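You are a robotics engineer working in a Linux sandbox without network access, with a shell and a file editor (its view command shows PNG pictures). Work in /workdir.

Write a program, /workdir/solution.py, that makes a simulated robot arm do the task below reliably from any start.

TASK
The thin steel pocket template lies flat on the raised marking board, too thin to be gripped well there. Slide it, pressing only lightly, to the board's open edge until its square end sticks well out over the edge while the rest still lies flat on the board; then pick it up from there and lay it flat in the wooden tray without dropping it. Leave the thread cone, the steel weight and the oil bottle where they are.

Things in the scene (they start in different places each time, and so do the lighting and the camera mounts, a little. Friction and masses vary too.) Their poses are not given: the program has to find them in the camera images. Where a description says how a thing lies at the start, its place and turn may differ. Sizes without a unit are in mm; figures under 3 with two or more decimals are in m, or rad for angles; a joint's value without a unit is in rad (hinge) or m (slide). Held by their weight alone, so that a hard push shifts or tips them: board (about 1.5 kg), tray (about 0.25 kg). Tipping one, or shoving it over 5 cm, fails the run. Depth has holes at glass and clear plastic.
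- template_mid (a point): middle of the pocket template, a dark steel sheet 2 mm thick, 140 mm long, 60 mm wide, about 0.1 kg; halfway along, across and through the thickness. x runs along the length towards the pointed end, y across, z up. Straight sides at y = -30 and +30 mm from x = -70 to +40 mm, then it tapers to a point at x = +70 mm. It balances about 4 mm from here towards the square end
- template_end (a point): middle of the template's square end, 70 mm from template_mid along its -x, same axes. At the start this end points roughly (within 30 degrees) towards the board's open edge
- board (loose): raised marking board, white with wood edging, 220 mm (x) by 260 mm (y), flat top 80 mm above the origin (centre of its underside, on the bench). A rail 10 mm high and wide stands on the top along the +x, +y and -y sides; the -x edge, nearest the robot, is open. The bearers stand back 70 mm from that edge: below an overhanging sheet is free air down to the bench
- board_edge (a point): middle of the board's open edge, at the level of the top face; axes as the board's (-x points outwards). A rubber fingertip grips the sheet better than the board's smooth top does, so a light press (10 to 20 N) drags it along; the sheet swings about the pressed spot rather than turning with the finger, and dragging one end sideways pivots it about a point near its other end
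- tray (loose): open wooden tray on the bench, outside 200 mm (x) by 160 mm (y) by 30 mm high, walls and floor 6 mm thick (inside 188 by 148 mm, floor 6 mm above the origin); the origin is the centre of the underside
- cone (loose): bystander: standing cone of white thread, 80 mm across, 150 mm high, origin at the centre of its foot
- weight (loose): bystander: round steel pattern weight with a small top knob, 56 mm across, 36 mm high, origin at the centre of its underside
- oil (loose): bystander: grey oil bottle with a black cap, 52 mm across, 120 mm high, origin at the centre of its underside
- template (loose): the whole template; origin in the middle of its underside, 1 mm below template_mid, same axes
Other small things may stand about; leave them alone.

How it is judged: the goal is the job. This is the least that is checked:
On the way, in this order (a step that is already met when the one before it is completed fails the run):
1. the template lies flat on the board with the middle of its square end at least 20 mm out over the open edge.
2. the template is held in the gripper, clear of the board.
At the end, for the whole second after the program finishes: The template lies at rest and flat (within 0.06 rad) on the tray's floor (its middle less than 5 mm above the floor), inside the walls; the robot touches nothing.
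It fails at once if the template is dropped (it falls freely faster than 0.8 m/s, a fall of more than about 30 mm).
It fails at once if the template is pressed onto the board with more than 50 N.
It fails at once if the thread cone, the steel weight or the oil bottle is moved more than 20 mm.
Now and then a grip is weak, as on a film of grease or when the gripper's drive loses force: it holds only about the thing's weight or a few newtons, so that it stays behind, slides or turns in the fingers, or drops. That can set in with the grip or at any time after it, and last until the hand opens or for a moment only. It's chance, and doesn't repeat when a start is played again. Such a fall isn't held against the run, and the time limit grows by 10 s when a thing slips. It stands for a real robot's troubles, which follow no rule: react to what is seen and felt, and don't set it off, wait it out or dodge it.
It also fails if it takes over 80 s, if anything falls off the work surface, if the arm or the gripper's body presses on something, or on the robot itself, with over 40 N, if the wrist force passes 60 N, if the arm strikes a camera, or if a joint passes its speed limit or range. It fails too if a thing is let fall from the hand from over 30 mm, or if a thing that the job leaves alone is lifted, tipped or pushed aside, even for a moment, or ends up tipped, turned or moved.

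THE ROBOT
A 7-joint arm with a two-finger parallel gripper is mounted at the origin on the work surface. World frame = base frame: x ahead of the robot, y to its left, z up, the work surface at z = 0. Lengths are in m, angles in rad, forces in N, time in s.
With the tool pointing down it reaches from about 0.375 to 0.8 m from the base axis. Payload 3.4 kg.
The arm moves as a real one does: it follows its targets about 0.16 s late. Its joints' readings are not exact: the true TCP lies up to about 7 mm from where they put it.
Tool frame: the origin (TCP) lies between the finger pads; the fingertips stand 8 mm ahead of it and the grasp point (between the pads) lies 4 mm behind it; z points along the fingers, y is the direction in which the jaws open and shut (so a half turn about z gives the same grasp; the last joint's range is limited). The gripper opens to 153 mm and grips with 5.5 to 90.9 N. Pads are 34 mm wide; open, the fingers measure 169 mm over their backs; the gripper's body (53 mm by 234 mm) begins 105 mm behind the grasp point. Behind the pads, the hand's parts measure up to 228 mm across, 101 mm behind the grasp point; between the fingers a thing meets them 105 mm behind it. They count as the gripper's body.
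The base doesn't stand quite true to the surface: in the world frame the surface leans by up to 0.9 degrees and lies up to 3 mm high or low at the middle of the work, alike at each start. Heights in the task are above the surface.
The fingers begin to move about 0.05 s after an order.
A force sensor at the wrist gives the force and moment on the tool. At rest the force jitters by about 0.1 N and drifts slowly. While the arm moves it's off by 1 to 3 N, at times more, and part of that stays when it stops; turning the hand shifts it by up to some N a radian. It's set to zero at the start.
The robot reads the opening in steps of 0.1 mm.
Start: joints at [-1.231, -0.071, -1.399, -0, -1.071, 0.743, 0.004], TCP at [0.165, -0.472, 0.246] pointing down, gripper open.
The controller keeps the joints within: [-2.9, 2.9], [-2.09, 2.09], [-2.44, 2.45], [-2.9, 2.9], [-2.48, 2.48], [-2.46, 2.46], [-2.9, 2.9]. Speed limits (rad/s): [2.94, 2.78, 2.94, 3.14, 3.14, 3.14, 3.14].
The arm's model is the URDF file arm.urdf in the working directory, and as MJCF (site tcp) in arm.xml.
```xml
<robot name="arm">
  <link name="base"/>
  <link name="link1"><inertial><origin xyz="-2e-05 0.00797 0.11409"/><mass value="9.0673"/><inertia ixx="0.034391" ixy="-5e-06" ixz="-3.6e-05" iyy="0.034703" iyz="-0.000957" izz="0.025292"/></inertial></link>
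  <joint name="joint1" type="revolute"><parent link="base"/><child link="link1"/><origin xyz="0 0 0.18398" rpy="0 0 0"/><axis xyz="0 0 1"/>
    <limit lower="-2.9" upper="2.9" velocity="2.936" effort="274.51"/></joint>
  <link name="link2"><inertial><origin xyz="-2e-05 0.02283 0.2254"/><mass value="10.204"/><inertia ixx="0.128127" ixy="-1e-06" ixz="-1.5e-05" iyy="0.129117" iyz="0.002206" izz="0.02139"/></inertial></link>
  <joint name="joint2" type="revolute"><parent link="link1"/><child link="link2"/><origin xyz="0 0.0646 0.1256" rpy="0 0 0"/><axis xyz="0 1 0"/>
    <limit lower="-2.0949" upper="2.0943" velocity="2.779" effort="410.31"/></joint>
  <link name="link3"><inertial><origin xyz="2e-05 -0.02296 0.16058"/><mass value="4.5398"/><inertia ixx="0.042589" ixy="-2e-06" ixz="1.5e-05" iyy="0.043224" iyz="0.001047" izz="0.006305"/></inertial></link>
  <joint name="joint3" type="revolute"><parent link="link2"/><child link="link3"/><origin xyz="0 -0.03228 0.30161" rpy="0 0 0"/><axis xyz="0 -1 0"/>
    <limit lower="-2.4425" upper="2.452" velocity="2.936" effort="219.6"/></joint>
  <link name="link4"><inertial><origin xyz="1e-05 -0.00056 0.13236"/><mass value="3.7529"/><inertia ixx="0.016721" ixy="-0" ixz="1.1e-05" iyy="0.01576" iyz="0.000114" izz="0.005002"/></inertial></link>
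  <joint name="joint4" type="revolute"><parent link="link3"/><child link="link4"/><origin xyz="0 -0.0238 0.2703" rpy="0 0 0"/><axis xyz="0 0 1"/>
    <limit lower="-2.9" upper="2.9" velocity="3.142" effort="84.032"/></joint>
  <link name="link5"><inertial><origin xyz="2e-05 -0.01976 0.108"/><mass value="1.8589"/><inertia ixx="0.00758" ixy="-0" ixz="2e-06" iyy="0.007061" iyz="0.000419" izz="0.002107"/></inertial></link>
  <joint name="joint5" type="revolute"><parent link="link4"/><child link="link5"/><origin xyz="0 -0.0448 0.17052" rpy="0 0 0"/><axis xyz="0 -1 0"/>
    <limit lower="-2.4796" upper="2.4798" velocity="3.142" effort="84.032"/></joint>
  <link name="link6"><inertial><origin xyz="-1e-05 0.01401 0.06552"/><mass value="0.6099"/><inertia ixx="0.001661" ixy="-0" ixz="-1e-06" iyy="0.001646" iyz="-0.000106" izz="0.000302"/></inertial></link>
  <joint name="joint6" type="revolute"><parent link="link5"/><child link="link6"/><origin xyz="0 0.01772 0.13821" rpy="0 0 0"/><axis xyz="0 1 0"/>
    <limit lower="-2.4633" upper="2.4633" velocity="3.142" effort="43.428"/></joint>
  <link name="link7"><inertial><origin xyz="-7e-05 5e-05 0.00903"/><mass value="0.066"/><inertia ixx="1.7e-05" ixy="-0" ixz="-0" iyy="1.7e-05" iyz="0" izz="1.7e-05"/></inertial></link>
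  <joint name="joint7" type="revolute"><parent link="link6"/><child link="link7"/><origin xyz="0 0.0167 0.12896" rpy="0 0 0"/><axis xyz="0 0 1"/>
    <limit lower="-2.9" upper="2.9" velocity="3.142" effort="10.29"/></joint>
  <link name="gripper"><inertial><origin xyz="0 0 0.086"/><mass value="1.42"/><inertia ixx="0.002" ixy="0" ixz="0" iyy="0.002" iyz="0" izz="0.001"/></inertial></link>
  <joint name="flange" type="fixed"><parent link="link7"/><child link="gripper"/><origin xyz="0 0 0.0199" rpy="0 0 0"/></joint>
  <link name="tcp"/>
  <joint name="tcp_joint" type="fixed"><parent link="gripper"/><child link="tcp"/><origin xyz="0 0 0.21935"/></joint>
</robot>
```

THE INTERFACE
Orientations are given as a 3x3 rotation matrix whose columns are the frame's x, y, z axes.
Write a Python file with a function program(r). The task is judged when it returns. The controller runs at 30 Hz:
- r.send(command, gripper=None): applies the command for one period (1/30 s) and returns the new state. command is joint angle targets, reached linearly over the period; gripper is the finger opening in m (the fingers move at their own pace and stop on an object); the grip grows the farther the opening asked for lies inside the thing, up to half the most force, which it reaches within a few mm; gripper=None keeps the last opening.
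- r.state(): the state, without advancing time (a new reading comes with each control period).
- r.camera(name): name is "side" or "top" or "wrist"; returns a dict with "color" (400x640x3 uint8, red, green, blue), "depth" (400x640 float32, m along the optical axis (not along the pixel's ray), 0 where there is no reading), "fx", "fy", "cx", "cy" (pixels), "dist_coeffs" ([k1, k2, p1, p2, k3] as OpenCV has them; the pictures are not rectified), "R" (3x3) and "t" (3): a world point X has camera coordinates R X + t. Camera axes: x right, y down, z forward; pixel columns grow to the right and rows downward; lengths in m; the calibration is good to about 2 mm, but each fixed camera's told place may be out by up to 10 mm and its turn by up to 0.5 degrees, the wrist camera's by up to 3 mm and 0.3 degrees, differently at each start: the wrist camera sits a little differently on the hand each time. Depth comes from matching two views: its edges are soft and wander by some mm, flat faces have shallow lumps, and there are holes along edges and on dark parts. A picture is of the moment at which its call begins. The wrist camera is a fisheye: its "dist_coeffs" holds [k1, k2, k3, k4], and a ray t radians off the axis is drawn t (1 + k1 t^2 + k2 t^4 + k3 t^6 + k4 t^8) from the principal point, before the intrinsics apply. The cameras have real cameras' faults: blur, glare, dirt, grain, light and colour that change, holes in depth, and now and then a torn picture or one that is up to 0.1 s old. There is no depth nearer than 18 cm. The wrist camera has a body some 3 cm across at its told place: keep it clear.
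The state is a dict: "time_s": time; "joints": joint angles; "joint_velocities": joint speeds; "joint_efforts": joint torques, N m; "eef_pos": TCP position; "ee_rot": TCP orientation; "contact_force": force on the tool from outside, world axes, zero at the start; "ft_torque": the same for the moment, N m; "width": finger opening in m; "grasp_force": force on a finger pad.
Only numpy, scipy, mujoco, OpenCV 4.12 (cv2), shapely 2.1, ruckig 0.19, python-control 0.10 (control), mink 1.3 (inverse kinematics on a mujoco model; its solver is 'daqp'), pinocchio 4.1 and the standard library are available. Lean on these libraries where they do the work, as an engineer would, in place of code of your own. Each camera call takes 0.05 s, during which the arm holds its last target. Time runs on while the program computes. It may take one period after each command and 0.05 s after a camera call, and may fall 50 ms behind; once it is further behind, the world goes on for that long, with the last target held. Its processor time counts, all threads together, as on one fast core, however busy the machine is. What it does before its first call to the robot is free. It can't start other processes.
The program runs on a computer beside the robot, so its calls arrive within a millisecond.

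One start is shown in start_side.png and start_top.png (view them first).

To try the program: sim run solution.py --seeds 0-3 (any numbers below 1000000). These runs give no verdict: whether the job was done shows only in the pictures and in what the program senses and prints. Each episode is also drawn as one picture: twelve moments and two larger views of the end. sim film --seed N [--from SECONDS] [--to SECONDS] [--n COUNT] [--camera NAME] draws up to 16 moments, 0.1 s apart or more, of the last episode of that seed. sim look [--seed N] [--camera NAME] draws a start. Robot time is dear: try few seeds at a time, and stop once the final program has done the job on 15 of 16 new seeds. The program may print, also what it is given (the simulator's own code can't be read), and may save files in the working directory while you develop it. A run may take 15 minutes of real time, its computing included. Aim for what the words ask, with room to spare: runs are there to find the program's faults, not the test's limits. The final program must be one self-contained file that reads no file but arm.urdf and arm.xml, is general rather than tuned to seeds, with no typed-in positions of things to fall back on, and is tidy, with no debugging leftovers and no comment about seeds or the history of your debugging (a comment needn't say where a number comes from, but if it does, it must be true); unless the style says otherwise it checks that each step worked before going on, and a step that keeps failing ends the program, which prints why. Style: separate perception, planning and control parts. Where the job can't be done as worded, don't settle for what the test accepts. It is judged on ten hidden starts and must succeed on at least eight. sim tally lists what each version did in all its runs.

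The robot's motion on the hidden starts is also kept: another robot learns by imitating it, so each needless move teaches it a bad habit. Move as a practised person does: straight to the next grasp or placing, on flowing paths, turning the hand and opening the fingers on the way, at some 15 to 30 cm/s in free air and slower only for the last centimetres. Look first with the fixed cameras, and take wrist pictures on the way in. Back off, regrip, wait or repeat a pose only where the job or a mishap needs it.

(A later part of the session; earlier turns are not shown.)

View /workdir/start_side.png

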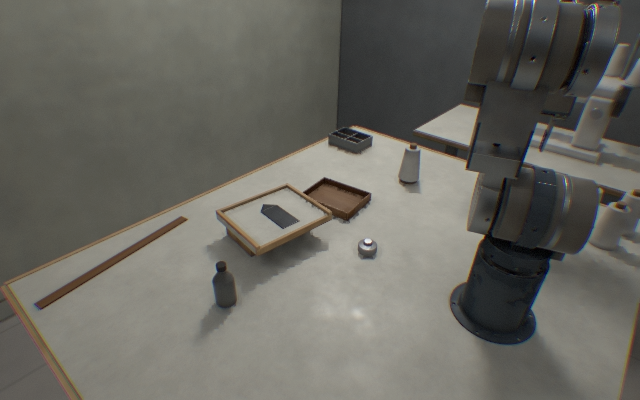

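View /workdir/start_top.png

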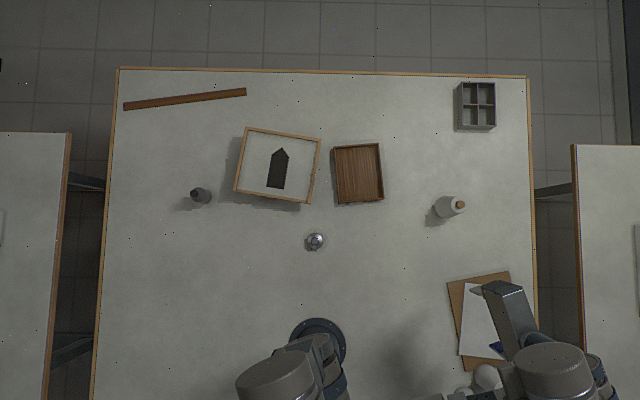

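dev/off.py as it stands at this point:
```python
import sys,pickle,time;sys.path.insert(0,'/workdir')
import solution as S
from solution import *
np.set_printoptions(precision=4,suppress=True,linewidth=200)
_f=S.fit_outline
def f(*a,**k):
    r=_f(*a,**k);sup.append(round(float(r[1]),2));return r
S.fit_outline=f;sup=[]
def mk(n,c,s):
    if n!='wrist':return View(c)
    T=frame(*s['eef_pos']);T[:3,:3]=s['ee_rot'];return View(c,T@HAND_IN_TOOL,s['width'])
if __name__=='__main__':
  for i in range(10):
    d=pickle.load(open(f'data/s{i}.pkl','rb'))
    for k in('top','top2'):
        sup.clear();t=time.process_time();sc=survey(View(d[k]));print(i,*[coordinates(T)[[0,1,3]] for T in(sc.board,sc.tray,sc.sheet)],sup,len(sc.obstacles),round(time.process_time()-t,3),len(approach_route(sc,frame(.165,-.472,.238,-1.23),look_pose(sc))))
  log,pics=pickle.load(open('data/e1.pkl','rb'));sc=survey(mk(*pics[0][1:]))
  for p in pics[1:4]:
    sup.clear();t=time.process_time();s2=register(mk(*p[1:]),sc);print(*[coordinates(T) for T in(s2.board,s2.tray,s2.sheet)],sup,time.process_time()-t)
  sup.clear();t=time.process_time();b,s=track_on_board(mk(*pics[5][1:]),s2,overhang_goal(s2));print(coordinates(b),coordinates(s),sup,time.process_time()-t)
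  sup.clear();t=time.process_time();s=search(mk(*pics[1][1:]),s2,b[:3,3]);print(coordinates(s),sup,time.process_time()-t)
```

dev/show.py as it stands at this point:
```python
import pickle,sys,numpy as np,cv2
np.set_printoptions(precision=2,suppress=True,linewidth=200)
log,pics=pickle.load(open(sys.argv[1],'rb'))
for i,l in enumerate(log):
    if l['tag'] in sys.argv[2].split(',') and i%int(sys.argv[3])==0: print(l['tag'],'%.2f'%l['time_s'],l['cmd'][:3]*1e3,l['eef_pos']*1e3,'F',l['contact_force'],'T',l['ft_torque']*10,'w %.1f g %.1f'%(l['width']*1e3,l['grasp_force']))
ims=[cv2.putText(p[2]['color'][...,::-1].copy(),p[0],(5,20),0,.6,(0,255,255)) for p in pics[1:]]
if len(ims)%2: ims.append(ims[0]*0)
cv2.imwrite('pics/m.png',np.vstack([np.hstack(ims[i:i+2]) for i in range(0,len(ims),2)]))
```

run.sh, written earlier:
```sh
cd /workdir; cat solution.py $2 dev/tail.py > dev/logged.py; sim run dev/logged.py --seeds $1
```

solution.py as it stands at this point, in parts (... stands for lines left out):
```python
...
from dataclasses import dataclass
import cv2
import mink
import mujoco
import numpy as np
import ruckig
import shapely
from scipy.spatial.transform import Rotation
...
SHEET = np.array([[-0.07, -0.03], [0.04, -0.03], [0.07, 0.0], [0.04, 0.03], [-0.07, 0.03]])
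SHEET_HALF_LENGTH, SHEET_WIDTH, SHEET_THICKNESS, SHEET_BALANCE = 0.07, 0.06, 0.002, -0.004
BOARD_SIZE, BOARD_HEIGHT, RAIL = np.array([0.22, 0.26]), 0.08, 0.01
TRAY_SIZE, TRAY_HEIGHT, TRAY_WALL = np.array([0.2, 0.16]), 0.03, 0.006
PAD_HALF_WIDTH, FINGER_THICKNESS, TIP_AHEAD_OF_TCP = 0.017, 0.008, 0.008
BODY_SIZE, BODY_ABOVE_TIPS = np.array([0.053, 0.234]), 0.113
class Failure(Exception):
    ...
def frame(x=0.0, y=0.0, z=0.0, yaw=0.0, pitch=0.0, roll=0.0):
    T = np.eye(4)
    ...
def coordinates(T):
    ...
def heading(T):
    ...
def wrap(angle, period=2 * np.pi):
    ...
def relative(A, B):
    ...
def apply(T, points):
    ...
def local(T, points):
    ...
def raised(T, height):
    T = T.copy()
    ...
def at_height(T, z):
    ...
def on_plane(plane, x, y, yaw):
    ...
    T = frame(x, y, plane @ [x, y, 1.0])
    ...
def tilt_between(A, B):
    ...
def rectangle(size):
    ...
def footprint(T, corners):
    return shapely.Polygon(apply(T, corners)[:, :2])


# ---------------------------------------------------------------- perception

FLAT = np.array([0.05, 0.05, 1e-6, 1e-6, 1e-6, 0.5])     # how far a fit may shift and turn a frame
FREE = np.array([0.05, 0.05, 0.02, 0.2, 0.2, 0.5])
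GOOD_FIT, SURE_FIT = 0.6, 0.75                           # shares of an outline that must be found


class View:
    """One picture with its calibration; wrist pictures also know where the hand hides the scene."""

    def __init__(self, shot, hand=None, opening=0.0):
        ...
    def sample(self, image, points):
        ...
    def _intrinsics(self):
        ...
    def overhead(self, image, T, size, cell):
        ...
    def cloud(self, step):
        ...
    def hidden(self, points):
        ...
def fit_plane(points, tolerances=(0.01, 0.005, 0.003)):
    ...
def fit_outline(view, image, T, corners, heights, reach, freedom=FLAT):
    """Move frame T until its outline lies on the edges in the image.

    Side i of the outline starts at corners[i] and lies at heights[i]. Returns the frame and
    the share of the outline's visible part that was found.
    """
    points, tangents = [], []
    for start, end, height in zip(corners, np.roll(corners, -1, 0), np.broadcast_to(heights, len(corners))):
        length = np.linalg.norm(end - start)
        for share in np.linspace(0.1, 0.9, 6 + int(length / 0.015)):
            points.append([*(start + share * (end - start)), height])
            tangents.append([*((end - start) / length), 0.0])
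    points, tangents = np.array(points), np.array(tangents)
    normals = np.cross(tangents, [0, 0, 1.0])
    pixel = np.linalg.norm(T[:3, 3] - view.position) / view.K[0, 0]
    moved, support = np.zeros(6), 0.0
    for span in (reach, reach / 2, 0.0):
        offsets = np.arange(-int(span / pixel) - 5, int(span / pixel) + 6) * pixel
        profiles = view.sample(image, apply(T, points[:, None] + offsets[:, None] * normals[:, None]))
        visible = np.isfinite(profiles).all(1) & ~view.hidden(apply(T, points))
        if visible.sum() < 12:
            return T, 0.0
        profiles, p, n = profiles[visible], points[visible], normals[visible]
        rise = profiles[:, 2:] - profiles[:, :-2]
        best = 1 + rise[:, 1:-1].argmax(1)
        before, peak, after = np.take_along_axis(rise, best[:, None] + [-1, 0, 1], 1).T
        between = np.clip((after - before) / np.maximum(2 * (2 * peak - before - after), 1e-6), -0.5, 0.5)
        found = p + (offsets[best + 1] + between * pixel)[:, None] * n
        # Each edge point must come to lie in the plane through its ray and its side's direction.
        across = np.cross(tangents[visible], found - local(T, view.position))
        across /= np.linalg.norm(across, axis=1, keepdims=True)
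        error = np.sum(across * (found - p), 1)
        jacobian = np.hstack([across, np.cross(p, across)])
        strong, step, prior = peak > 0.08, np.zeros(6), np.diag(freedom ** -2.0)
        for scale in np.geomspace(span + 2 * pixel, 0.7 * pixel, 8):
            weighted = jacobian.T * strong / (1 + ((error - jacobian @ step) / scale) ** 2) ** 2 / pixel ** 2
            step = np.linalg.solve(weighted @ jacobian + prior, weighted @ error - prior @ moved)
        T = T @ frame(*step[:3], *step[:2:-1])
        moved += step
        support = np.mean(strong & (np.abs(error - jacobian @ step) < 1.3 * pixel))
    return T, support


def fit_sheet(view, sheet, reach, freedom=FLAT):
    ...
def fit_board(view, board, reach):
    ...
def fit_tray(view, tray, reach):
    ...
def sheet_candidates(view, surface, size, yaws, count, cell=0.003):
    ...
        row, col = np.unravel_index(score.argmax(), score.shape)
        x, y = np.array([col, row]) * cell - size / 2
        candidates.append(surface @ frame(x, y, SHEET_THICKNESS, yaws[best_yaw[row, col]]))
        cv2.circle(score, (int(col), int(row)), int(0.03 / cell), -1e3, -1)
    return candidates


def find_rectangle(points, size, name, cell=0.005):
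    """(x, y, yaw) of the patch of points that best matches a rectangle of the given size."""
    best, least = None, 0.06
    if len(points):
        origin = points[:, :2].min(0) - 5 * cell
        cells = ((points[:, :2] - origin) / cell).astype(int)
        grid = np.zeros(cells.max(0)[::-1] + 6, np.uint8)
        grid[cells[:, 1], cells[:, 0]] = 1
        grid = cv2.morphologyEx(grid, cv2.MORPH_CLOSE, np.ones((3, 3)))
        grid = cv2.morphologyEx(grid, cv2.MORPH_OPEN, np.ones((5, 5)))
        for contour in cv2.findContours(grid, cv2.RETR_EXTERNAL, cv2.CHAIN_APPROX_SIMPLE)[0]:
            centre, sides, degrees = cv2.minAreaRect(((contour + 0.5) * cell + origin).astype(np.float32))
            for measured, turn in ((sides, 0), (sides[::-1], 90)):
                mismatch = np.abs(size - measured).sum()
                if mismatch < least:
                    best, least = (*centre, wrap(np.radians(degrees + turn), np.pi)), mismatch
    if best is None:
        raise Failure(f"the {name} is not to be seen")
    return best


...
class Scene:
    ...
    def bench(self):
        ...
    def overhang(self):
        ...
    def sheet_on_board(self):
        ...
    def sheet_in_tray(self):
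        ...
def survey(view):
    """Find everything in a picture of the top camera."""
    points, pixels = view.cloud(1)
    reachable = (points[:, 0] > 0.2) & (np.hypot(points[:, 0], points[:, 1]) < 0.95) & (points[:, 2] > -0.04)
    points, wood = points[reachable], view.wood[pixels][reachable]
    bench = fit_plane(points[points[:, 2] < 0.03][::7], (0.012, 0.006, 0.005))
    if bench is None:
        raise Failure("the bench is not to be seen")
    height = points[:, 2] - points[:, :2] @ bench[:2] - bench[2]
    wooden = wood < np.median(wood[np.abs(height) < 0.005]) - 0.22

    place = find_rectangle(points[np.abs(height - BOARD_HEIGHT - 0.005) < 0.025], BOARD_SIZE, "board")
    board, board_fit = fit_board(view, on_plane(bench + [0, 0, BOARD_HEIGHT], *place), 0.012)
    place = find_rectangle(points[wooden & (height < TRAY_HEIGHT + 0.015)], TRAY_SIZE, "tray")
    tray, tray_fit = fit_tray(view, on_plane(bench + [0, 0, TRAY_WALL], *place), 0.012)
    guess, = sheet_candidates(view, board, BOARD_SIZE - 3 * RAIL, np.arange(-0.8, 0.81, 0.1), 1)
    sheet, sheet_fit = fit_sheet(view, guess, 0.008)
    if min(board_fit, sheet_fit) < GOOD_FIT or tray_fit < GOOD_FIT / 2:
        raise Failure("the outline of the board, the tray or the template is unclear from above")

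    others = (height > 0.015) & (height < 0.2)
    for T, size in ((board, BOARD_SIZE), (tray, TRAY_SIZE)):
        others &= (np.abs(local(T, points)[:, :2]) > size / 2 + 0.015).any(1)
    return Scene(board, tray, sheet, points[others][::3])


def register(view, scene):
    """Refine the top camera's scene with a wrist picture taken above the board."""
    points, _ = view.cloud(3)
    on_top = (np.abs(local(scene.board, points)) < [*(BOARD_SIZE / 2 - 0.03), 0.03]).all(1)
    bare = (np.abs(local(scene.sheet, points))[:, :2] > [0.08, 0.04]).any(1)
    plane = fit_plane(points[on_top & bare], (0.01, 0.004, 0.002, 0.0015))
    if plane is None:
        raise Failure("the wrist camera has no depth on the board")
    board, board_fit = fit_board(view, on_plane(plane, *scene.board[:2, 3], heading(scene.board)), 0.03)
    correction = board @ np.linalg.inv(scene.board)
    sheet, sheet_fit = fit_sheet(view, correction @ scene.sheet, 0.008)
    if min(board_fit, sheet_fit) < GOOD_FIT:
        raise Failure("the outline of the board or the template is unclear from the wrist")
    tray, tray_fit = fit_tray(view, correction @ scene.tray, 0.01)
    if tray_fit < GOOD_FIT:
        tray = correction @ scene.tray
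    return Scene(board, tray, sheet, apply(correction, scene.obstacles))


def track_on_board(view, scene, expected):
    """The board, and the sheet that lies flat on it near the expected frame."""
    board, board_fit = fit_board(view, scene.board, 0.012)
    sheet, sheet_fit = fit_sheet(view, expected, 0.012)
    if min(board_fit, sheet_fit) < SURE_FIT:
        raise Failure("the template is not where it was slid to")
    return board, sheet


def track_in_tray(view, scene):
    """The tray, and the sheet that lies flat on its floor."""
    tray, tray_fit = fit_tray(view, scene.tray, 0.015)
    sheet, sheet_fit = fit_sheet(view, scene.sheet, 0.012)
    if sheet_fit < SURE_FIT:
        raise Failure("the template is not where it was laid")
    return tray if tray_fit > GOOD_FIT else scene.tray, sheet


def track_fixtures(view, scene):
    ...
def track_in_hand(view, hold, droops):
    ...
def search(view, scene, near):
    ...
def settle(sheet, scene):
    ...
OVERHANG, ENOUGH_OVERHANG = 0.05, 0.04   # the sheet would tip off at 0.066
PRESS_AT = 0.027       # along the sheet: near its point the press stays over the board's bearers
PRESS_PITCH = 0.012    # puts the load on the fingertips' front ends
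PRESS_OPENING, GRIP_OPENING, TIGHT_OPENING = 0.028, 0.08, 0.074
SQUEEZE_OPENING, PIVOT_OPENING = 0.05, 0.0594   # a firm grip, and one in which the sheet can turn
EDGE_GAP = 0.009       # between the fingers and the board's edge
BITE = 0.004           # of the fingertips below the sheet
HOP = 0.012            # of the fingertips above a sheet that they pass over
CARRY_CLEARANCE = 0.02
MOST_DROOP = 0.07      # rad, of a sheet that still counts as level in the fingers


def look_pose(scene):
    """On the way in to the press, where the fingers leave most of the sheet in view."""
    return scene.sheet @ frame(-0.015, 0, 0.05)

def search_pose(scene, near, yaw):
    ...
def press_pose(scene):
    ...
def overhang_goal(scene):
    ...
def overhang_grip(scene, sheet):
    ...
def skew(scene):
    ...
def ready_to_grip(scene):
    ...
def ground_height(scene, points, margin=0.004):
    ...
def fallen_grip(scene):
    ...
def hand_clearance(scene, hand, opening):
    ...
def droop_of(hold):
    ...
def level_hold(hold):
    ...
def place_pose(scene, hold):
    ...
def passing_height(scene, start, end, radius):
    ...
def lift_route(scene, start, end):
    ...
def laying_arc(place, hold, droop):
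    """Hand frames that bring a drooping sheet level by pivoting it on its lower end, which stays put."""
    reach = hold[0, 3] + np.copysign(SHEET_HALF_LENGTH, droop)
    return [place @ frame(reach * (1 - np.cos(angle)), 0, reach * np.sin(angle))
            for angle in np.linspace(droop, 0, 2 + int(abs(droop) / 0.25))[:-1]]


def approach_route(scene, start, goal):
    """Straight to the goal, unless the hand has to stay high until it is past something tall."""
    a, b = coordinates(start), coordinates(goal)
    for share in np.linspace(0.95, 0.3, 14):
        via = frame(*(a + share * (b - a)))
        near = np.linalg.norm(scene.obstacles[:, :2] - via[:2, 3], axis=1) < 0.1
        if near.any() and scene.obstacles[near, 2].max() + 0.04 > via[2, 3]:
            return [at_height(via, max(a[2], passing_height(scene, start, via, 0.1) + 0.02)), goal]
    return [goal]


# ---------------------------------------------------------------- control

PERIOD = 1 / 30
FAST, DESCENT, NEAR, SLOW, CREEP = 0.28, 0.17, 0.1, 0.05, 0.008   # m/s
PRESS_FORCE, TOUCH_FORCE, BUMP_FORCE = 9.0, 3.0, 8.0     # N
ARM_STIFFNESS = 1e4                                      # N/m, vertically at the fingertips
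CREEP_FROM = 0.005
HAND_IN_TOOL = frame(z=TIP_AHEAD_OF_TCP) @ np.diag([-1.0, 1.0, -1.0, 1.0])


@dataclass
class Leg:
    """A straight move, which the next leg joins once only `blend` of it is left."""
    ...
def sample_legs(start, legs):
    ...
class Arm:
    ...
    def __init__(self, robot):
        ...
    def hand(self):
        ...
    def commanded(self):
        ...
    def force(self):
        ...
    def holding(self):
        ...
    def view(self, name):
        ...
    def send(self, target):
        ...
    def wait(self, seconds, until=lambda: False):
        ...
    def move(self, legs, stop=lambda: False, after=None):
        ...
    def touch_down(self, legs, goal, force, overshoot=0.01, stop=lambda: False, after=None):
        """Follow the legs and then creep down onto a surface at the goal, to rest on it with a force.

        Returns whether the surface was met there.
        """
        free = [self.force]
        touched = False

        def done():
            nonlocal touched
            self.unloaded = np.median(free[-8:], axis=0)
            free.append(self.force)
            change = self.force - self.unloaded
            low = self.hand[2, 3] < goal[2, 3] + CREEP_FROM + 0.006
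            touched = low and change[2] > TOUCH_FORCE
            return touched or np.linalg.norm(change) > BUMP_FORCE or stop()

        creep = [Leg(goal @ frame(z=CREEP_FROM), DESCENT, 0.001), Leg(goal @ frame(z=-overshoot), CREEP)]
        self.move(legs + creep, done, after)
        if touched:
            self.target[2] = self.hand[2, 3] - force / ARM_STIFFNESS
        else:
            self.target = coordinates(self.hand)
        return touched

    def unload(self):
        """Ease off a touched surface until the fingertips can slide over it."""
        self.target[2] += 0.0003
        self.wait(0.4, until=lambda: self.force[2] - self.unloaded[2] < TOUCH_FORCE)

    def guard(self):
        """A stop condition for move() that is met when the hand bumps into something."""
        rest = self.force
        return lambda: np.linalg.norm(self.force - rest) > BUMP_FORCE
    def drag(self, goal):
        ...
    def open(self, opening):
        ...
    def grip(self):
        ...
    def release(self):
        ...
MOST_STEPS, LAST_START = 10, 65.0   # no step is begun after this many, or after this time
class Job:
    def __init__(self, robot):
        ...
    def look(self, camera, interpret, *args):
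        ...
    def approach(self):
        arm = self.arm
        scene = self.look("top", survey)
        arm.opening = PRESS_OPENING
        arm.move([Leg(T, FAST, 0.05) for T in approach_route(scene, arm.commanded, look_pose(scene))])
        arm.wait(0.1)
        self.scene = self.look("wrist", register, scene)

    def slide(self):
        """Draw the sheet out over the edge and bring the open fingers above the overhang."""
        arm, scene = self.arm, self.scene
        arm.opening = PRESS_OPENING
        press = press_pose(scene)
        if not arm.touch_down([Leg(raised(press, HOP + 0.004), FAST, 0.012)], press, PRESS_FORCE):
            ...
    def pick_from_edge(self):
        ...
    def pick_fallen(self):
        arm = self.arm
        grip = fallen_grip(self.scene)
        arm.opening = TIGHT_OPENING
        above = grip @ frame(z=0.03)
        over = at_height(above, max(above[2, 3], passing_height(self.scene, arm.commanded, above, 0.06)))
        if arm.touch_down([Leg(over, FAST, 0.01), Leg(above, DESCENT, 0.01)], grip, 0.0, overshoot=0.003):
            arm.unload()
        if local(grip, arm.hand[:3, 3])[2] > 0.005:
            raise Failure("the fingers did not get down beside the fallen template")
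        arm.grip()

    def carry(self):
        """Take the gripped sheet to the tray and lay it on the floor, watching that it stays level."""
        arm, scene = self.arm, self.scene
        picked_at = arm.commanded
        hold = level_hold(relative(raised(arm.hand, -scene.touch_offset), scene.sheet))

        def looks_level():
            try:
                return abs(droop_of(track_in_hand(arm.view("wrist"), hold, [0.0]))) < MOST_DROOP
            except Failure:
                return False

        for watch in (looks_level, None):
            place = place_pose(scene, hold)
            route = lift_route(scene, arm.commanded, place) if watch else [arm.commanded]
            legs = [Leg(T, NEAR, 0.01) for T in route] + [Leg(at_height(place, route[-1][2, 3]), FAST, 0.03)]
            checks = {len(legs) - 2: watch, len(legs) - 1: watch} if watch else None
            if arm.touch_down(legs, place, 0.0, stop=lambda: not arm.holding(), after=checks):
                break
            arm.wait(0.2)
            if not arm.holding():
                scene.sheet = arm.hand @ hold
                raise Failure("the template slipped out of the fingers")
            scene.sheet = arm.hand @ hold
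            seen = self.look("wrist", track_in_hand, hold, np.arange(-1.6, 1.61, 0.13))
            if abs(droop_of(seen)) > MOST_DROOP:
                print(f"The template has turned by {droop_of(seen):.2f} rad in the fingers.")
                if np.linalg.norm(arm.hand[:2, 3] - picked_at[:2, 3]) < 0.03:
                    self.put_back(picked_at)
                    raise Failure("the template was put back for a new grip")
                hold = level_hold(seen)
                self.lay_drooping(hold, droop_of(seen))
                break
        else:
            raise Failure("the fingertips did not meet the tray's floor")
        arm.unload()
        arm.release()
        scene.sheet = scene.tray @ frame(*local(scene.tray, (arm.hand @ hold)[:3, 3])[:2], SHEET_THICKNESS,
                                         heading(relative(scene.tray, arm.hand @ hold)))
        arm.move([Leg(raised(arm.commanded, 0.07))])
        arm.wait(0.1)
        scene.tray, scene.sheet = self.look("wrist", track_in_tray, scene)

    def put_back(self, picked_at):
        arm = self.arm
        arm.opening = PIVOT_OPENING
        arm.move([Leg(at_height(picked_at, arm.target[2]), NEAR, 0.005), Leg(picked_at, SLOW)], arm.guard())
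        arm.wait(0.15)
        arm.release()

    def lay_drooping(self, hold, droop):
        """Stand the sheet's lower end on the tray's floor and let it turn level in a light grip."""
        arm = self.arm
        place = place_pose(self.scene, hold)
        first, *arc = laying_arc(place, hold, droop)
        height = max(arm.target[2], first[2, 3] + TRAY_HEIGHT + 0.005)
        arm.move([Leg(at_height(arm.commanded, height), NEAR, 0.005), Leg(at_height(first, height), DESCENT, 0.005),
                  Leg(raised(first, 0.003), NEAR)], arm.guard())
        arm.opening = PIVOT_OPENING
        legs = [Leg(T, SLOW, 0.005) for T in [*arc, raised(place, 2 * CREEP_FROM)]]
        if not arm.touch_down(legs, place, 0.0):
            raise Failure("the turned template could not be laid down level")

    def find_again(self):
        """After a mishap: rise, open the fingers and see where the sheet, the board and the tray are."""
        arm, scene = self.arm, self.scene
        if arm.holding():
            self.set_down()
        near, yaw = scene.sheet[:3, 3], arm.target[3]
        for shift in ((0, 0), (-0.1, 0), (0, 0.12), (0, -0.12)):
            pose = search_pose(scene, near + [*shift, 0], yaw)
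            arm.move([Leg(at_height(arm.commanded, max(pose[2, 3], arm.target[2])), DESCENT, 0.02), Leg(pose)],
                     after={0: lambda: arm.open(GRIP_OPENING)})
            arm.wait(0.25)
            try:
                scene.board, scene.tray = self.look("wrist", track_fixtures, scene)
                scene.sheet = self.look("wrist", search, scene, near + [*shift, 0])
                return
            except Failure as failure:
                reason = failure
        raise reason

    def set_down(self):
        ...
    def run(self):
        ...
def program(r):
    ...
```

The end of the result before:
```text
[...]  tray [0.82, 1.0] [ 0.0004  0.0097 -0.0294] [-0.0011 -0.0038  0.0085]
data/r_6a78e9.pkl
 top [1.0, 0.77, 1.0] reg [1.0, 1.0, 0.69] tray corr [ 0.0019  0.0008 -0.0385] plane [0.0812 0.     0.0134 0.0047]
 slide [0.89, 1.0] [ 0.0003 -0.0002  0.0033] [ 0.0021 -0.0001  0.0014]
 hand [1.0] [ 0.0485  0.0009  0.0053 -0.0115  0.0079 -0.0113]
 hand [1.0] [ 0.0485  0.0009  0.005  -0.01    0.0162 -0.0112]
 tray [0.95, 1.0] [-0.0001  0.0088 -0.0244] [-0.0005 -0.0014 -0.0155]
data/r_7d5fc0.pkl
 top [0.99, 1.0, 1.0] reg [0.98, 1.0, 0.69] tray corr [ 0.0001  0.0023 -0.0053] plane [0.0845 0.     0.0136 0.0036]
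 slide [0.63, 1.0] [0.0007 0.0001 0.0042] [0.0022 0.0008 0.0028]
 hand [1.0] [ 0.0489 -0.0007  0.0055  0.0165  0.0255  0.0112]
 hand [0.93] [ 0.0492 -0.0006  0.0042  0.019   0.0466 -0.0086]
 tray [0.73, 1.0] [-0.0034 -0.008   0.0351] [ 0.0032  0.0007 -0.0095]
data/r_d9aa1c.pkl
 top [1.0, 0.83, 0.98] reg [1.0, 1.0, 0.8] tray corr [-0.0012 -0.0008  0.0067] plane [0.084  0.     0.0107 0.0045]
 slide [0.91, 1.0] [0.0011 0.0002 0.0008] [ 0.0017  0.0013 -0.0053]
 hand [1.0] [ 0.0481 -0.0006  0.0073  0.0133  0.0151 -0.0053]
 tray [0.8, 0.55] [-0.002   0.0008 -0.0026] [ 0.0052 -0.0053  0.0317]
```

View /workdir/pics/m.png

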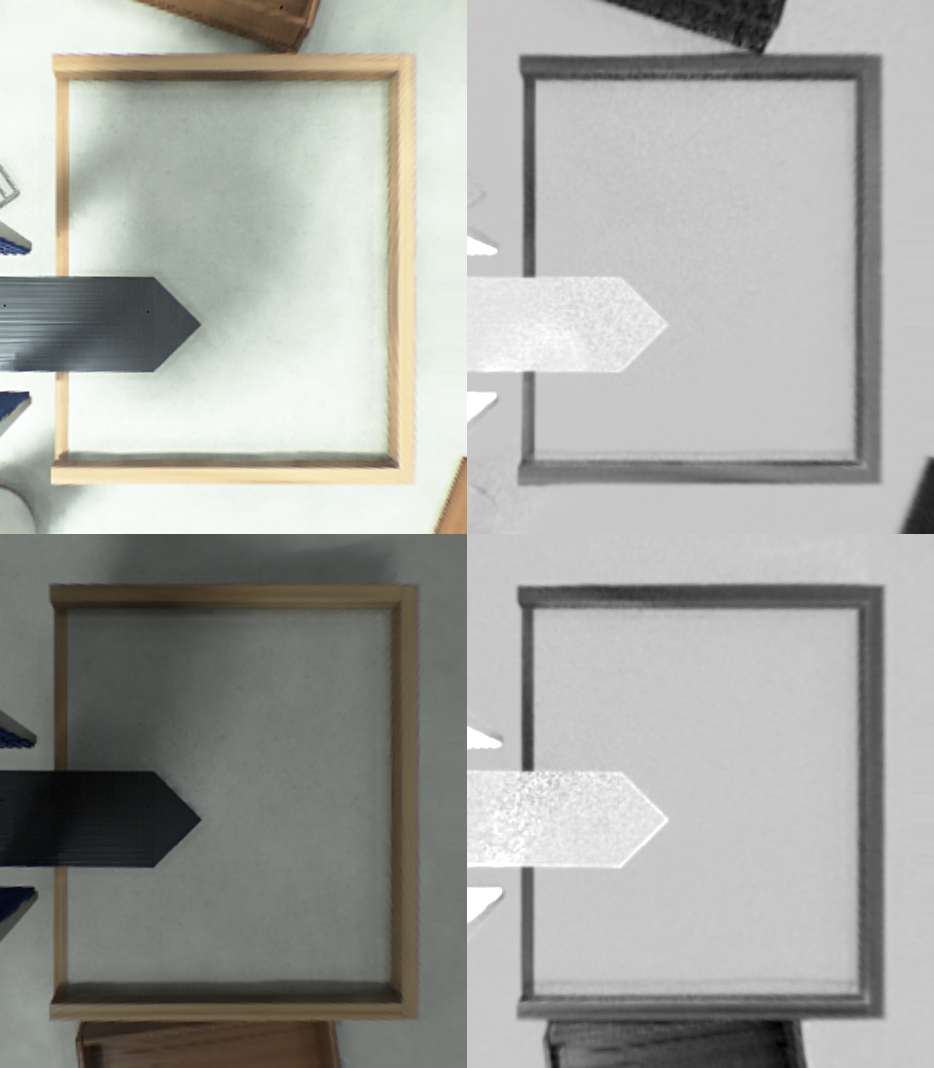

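```bash
cd /workdir; cat > dev/rep2.py <<'E'
from off import *
import glob
for fn in sorted(glob.glob('data/r_*.pkl')):
    log,pics=pickle.load(open(fn,'rb'));print(fn)
    sc0=survey(mk(*pics[0][1:]));sc=register(mk(*pics[1][1:]),sc0)
    c=[p for p in pics if p[0] in('carry','run')]
    v=mk(*c[-1][1:]);t,su=fit_tray(v,sc.tray,.025)
    top=sc.board@relative(sc0.board,sc0.tray)
    top2=frame(*(sc.board[:3,3]-sc0.board[:3,3]))@sc0.tray
    print('  top+corr',coordinates(relative(t,top))[[0,1,3]],'top+shift',coordinates(relative(t,top2))[[0,1,3]],'wrist',coordinates(relative(t,sc.tray))[[0,1,3]],round(su,2))
    t2,su=fit_tray(mk(*c[-2][1:]),top,.02);print('   moving',coordinates(relative(t,t2))[[0,1,3]],round(su,2))
    lo=min(l['eef_pos'][2] for l in log if l['tag']=='carry');pr=min(l['eef_pos'][2] for l in log if l['tag']=='slide')
    L=[l for l in log if l['tag']=='slide' and l['contact_force'][2]>5][-1]
    off=L['eef_pos'][2]-.008-.002-(L['eef_pos'][2]-local(sc.board,L['eef_pos'])[2])
    M=min([l for l in log if l['tag']=='carry'],key=lambda l:l['eef_pos'][2])
    print('   touch off %.4f floor err %.4f'%(off,local(top,M['eef_pos'])[2]-.008-off))
E
python dev/rep2.py; python dev/show.py data/r_14d8c0.pkl carry 1 | tail -42 | head -24
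```

```text
data/r_14d8c0.pkl
  top+corr [ 0.004  -0.0106  0.0316] top+shift [ 0.004  -0.0103  0.0302] wrist [ 0.0003 -0.0149  0.0381] 0.91
   moving [ 0.0008 -0.0086  0.0296] 0.79
   touch off 0.0031 floor err 0.0011
data/r_371c7e.pkl
  top+corr [ 0.0081  0.0084 -0.0272] top+shift [ 0.0063  0.0086 -0.0309] wrist [ 0.0047  0.0073 -0.0236] 0.72
   moving [ 0.0017  0.0088 -0.0223] 0.59
   touch off 0.0027 floor err -0.0010
data/r_373ff8.pkl
  top+corr [ 0.0061  0.0038 -0.0179] top+shift [ 0.0065  0.0043 -0.0166] wrist [ 0.002   0.0028 -0.0204] 0.71
   moving [ 0.0008  0.0036 -0.0169] 0.58
   touch off 0.0012 floor err -0.0015
data/r_3cb871.pkl
  top+corr [-0.0002 -0.0097  0.0294] top+shift [-0.0023 -0.0103  0.0365] wrist [-0.0002 -0.0097  0.0294] 0.82
   moving [ 0.0009 -0.0069  0.0219] 0.7
   touch off -0.0012 floor err 0.0006
data/r_6a78e9.pkl
  top+corr [-0.0016 -0.0096  0.0628] top+shift [-0.0034 -0.0088  0.067 ] wrist [ 0.0003 -0.0088  0.0243] 0.93
   moving [ 0.001  -0.0085  0.0291] 0.85
   touch off -0.0004 floor err 0.0016
data/r_7d5fc0.pkl
  top+corr [ 0.0035  0.0056 -0.0298] top+shift [ 0.0027  0.0058 -0.032 ] wrist [ 0.0036  0.0079 -0.0352] 0.73
   moving [ 0.0009  0.0086 -0.0265] 0.59
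   touch off -0.0020 floor err 0.0001
data/r_d9aa1c.pkl
  top+corr [ 0.0035  0.0079 -0.0273] top+shift [ 0.005   0.0078 -0.0214] wrist [ 0.0022  0.0072 -0.0206] 0.9
   moving [ 0.0002  0.0081 -0.0232] 0.78
   touch off -0.0014 floor err 0.0001
carry 12.73 [601.38 117.44   8.86] [601.65 117.47  16.54] F [-3.58 -1.7  15.43] T [2.37 8.04 1.07] w 59.1 g 54.7
carry 12.77 [601.38 117.44   8.86] [601.67 117.48  16.54] F [-3.02 -1.5  14.34] T [2.61 7.02 0.81] w 59.1 g 53.8
carry 12.80 [601.38 117.44   8.86] [601.69 117.48  16.55] F [-2.89 -1.28 12.02] T [2.48 7.01 0.9 ] w 59.1 g 52.7
carry 12.83 [601.38 117.44   8.86] [601.72 117.49  16.57] F [-2.11 -1.05  9.3 ] T [2.02 5.05 0.47] w 59.1 g 51.2
carry 12.87 [601.38 117.44   8.86] [601.72 117.49  16.57] F [-2.23 -1.14  8.73] T [1.43 5.56 0.38] w 59.1 g 51.0
carry 12.90 [601.38 117.44   8.86] [601.73 117.49  16.58] F [-2.4  -1.11  8.74] T [1.25 5.41 0.45] w 59.1 g 51.0
carry 12.93 [601.38 117.44   8.86] [601.72 117.49  16.57] F [-2.29 -1.2   8.66] T [1.42 5.39 0.54] w 59.1 g 51.0
carry 12.97 [601.38 117.44   8.86] [601.73 117.49  16.58] F [-2.34 -1.17  8.62] T [1.34 5.39 0.54] w 59.1 g 50.9
carry 13.00 [601.38 117.44   8.86] [601.73 117.49  16.58] F [-2.31 -1.21  8.37] T [1.26 5.73 0.51] w 59.1 g 50.8
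carry 13.03 [601.38 117.44   8.86] [601.73 117.49  16.58] F [-2.34 -1.28  8.34] T [1.2  5.68 0.56] w 59.1 g 50.8
carry 13.07 [601.38 117.44   8.86] [601.72 117.49  16.57] F [-2.4  -1.2   8.39] T [1.28 5.67 0.68] w 59.1 g 50.8
carry 13.10 [601.38 117.44   8.86] [601.73 117.5   16.58] F [-2.46 -1.09  8.36] T [1.24 5.68 0.61] w 59.1 g 50.8
carry 13.13 [601.38 117.44   8.86] [601.72 117.49  16.57] F [-2.44 -1.2   8.3 ] T [1.26 5.73 0.5 ] w 59.1 g 50.8
carry 13.17 [601.38 117.44   8.86] [601.78 117.47  16.58] F [-0.19 -2.59  7.06] T [-2.32  0.12 -0.2 ] w 60.0 g 6.6
carry 13.20 [601.38 117.44   8.86] [601.79 117.47  16.6 ] F [-0.45 -3.51  6.77] T [-4.93  0.45 -0.33] w 63.9 g 3.5
carry 13.23 [601.38 117.44   8.86] [601.79 117.48  16.6 ] F [-0.63 -2.07  5.97] T [-1.76  0.19 -0.45] w 69.6 g 2.9
carry 13.27 [601.38 117.44   8.89] [601.8  117.49  16.61] F [-0.32 -1.88  6.16] T [-1.26  0.03 -0.59] w 74.8 g 3.0
carry 13.30 [601.38 117.44   9.15] [601.81 117.48  16.61] F [-0.25 -2.04  6.34] T [-1.82  0.1  -0.41] w 77.4 g 3.1
carry 13.33 [601.38 117.44   9.86] [601.8  117.48  16.6 ] F [-0.1  -2.13  6.37] T [-1.93  0.   -0.45] w 78.7 g 3.1
carry 13.37 [601.38 117.44  11.23] [601.81 117.49  16.62] F [-0.06 -1.93  4.72] T [-2.04 -0.04 -0.51] w 79.3 g 2.3
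carry 13.40 [601.38 117.44  13.45] [601.82 117.5   16.65] F [-0.14 -0.84  0.6 ] T [-1.15 -0.04  0.1 ] w 79.7 g 0.3
carry 13.43 [601.38 117.44  16.56] [601.84 117.51  16.79] F [ 0.27 -0.38 -0.1 ] T [-0.39 -0.65 -0.11] w 79.8 g 0.0
carry 13.47 [601.38 117.44  20.56] [601.56 117.46  17.23] F [ 0.24 -0.28 -0.51] T [-0.1  -0.52 -0.21] w 79.9 g 0.0
carry 13.50 [601.38 117.44  25.42] [600.95 117.34  18.2 ] F [ 0.01 -0.3  -0.9 ] T [ 0.02 -0.19 -0.05] w 79.9 g 0.0
```

```bash
cd /workdir; cat > dev/ed.py <<'E'
s=open('solution.py').read()
def rep(a,b):
    global s
    assert s.count(a)==1,(s.count(a),a)
    s=s.replace(a,b)
def between(a,b,new):
    global s
    i=s.index(a);j=s.index(b,i) if b else len(s);s=s[:i]+new+s[j:]
def save(): open('solution.py','w').write(s)
E
python - <<'E'
exec(open('dev/ed.py').read())
rep('''GOOD_FIT, SURE_FIT = 0.6, 0.75                           # shares of an outline that must be found''',
'''FAIR_FIT, GOOD_FIT, SURE_FIT = 0.4, 0.6, 0.75            # shares of an outline that were found''')
rep('''        support = np.mean(strong & (np.abs(error - jacobian @ step) < 1.3 * pixel))''',
'''        tolerance = 1.3 * np.linalg.norm(apply(T, p) - view.position, axis=1) / view.K[0, 0]
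        support = np.mean(strong & (np.abs(error - jacobian @ step) < tolerance))''')
rep('''    guess, = sheet_candidates(view, board, BOARD_SIZE - 3 * RAIL, np.arange(-0.8, 0.81, 0.1), 1)
    sheet, sheet_fit = fit_sheet(view, guess, 0.008)
    if min(board_fit, sheet_fit) < GOOD_FIT or tray_fit < GOOD_FIT / 2:
''','''    sheet, sheet_fit = find_on_board(view, board)
    if min(board_fit, tray_fit, sheet_fit) < FAIR_FIT:
''')
rep('''def find_rectangle(''','''def find_on_board(view, board):
    """The sheet as it starts: flat on the board, with its square end roughly towards the open edge."""
    guesses = sheet_candidates(view, board, BOARD_SIZE - 3 * RAIL, np.arange(-0.8, 0.81, 0.1), 2)
    return max((fit_sheet(view, T, 0.008) for T in guesses), key=lambda fit: fit[1])


def find_rectangle(''')
rep('''    if min(board_fit, sheet_fit) < GOOD_FIT:
        raise Failure("the outline of the board or the template is unclear from the wrist")
    tray, tray_fit = fit_tray(view, correction @ scene.tray, 0.01)
    if tray_fit < GOOD_FIT:
        tray = correction @ scene.tray
    return Scene(board, tray, sheet, apply(correction, scene.obstacles))''','''    if sheet_fit < SURE_FIT:
        sheet, sheet_fit = find_on_board(view, board)
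    if board_fit < FAIR_FIT or sheet_fit < GOOD_FIT:
        raise Failure("the outline of the board or the template is unclear from the wrist")
    return Scene(board, correction @ scene.tray, sheet, apply(correction, scene.obstacles))''')
rep('''    if min(board_fit, sheet_fit) < SURE_FIT:
        raise Failure("the template is not where it was slid to")''','''    if board_fit < FAIR_FIT or sheet_fit < SURE_FIT:
        raise Failure("the template is not where it was slid to")''')
rep("MOST_DROOP = 0.07 ","MOST_DROOP = 0.1  ")
rep("CREEP_FROM = 0.005","CREEP_FROM = 0.006")
rep("ARM_STIFFNESS = 1e4 ","ARM_STIFFNESS = 8e3 ")
between("        free = [self.force]","    def guard",'''        free = [self.force]
        touched = bumped = False

        def done():
            nonlocal touched, bumped
            self.unloaded = np.median(free[-8:], axis=0)
            free.append(self.force)
            change = self.force - self.unloaded
            touched = change[2] > TOUCH_FORCE and self.hand[2, 3] < goal[2, 3] + CREEP_FROM + 0.004
            bumped = np.linalg.norm(change) > BUMP_FORCE
            return touched or bumped or stop()

        creep = [Leg(goal @ frame(z=CREEP_FROM), DESCENT, 0.001), Leg(goal @ frame(z=-overshoot), CREEP)]
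        self.move(legs + creep, done, after)
        if touched:
            self.target[2] = self.hand[2, 3] - force / ARM_STIFFNESS
        elif bumped:
            self.target = coordinates(self.hand)
        return touched

    def unload(self):
        """Rise just off a touched surface, so that the opening fingers do not drag it along."""
        self.target[2] += 0.0015
        for period in range(20):
            self.send(self.target + [0, 0, 0.0002 * (period > 3), 0, 0, 0])
            if self.force[2] - self.unloaded[2] < 1.0:
                return

''')
rep('''        arm.move([Leg(T, FAST, 0.05) for T in approach_route(scene, arm.commanded, look_pose(scene))])
        arm.wait(0.1)
        self.scene = self.look("wrist", register, scene)
''','''        arm.move([Leg(T, FAST, 0.05) for T in approach_route(scene, arm.commanded, look_pose(scene))])
        arm.wait(0.1)
        try:
            self.scene = self.look("wrist", register, scene)
        except Failure as failure:
            print(f"Looking from farther back, as {failure}.")
            arm.move([Leg(look_pose(scene) @ frame(-0.06, 0, 0.05))])
            arm.wait(0.2)
            self.scene = self.look("wrist", register, scene)
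''')
rep('''        if arm.touch_down([Leg(over, FAST, 0.01), Leg(above, DESCENT, 0.01)], grip, 0.0, overshoot=0.003):
            arm.unload()
''','''        arm.touch_down([Leg(over, FAST, 0.01), Leg(above, DESCENT, 0.01)], grip, 0.0, overshoot=0.003)
''')
between("    def carry(self):","    def find_again",'''    def carry(self):
        """Take the gripped sheet to the tray and lay it on the floor, watching that it stays level."""
        arm, scene = self.arm, self.scene
        picked_at = arm.commanded
        hold = level_hold(relative(raised(arm.hand, -scene.touch_offset), scene.sheet))
        place = place_pose(scene, hold)

        def looks_level():
            try:
                return abs(droop_of(self.look("wrist", track_in_hand, hold, [0.0]))) < MOST_DROOP
            except Failure:
                return False

        legs = [Leg(T, NEAR, 0.01) for T in lift_route(scene, picked_at, place)]
        legs.append(Leg(at_height(place, legs[-1].goal[2, 3]), FAST, 0.03))
        checks = {len(legs) - 2: looks_level, len(legs) - 1: looks_level}
        if not arm.touch_down(legs, place, 0.0, stop=lambda: not arm.holding(), after=checks):
            hold = self.finish_carry(hold, picked_at)
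        arm.unload()
        arm.release()
        x, y, _, yaw, _, _ = coordinates(relative(scene.tray, arm.hand @ hold))
        scene.sheet = scene.tray @ frame(x, y, SHEET_THICKNESS, yaw)
        arm.move([Leg(raised(arm.commanded, 0.07))])
        arm.wait(0.1)
        scene.tray, scene.sheet = self.look("wrist", track_in_tray, scene)

    def finish_carry(self, hold, picked_at):
        """Deal with whatever cut a carry short; returns the hold in which the sheet reached the tray."""
        arm, scene = self.arm, self.scene
        scene.sheet = arm.hand @ hold
        if not arm.holding() or arm.wait(0.2, until=lambda: not arm.holding()):
            raise Failure("the template slipped out of the fingers")
        seen = self.look("wrist", track_in_hand, hold, np.arange(-1.6, 1.61, 0.13))
        hold, droop = level_hold(seen), droop_of(seen)
        drooping = abs(droop) > MOST_DROOP
        if drooping and np.linalg.norm(arm.hand[:2, 3] - picked_at[:2, 3]) < 0.03:
            arm.opening = PIVOT_OPENING
            arm.move([Leg(at_height(picked_at, arm.target[2]), NEAR, 0.005), Leg(picked_at, SLOW)], arm.guard())
            arm.wait(0.15)
            arm.release()
            raise Failure("the template turned in the fingers and was put back")

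        print(f"The template hangs {droop:.2f} rad from level in the fingers; laying it down accordingly.")
        place = place_pose(scene, hold)
        arc = laying_arc(place, hold, droop) if drooping else []
        legs = [Leg(T, DESCENT, 0.005) for T in crossing_route(scene, arm.commanded, place, arc[0] if arc else place)]
        loosen = {len(legs): lambda: arm.open(PIVOT_OPENING)} if arc else None
        legs += [Leg(T, SLOW, 0.004) for T in arc]
        if not arm.touch_down(legs, place, 0.0, after=loosen):
            scene.sheet = arm.hand @ hold
            raise Failure("the template could not be laid down level")
        return hold

''')
rep('''def approach_route''','''def crossing_route(scene, start, place, goal):
    """From mid-carry to above the goal, with a sheet that hangs as far down as the goal is above the place."""
    height = scene.tray[2, 3] + TRAY_HEIGHT + scene.touch_offset
    if np.linalg.norm(start[:2, 3] - place[:2, 3]) > 0.03:
        height = passing_height(scene, start, goal, 0.1)
    height = max(start[2, 3], height + goal[2, 3] - place[2, 3])
    return [at_height(start, height), at_height(goal, height)]


def approach_route''')
rep('''        near, yaw = scene.sheet[:3, 3], arm.target[3]
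''','''        near, yaw = scene.sheet[:3, 3], arm.target[3]
        arm.wait(0.1)
''') if False else None
save()
E
cat > dev/t1.py <<'E'

class Job(Job):
    def grab(self):
        if ready_to_grip(self.scene): self.pick_from_edge()
        else: self.pick_fallen()
    def setdown(self,T):
        arm,scene=self.arm,self.scene
        hold = level_hold(relative(raised(arm.hand, -scene.touch_offset), scene.sheet))
        place=raised(T@np.linalg.inv(hold),scene.touch_offset+.004)
        legs = [Leg(X, NEAR, 0.01) for X in lift_route(scene, arm.commanded, place)]
        legs.append(Leg(at_height(place, legs[-1].goal[2, 3]), FAST, 0.03))
        print('set',arm.touch_down(legs,place,0.,stop=lambda: not arm.holding()),arm.holding());arm.unload();arm.release();scene.sheet=T
        self.find_again();print('found',coordinates(relative(scene.bench,scene.sheet)),'exp',coordinates(relative(scene.bench,T)))
    def run(self):
        self.approach();self.slide();self.grab();sc=self.scene
        mid=(sc.tray[:3,3]+sc.board[:3,3])/2;m=local(sc.bench,mid)
        ty=local(sc.bench,sc.tray[:3,3])[1];sg=np.sign(ty)
        self.setdown(sc.bench@frame(0,sg*.2,.002,.1))
        self.grab();print('grip',self.arm.state['width'],self.arm.state['grasp_force'])
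        self.setdown(sc.tray@frame(-.055,0,.022,0.2,0.24))
        self.grab();print('grip',self.arm.state['width'],self.arm.state['grasp_force'])
        self.carry();print(sc.sheet_in_tray(),coordinates(relative(sc.tray,sc.sheet)))
E
bash dev/run.sh 4 dev/t1.py
```

```text
seed 4: ran (25.6 s, 0.67 s of it while the program computed)
  peaks (forces smoothed over 0.04 s; joint_speed as a share of its limit): {'wrist_N': 29.93, 'joint_speed': 0.24}
  printed:
    The square end is 49 mm out over the edge, 0.01 rad askew.
    set True True
    found [ 0.0026 -0.1977  0.002   0.1072  0.      0.    ] exp [ 0.0034 -0.1968  0.002   0.1086  0.      0.    ]
    grip 0.056549999999999996 47.04152866291565
    set True False
    found [ 0.0054 -0.2027  0.002   0.1003  0.      0.    ] exp [-0.0274 -0.3813  0.028   0.229   0.24   -0.    ]
    grip 0.056999999999999995 59.75953173363109
    False [-0.0087  0.1609  0.002   0.0708 -0.     -0.    ]
    log 371c7e
seed 4 drawn, picture: /workdir/pics/film_19_4.png
1 run
```

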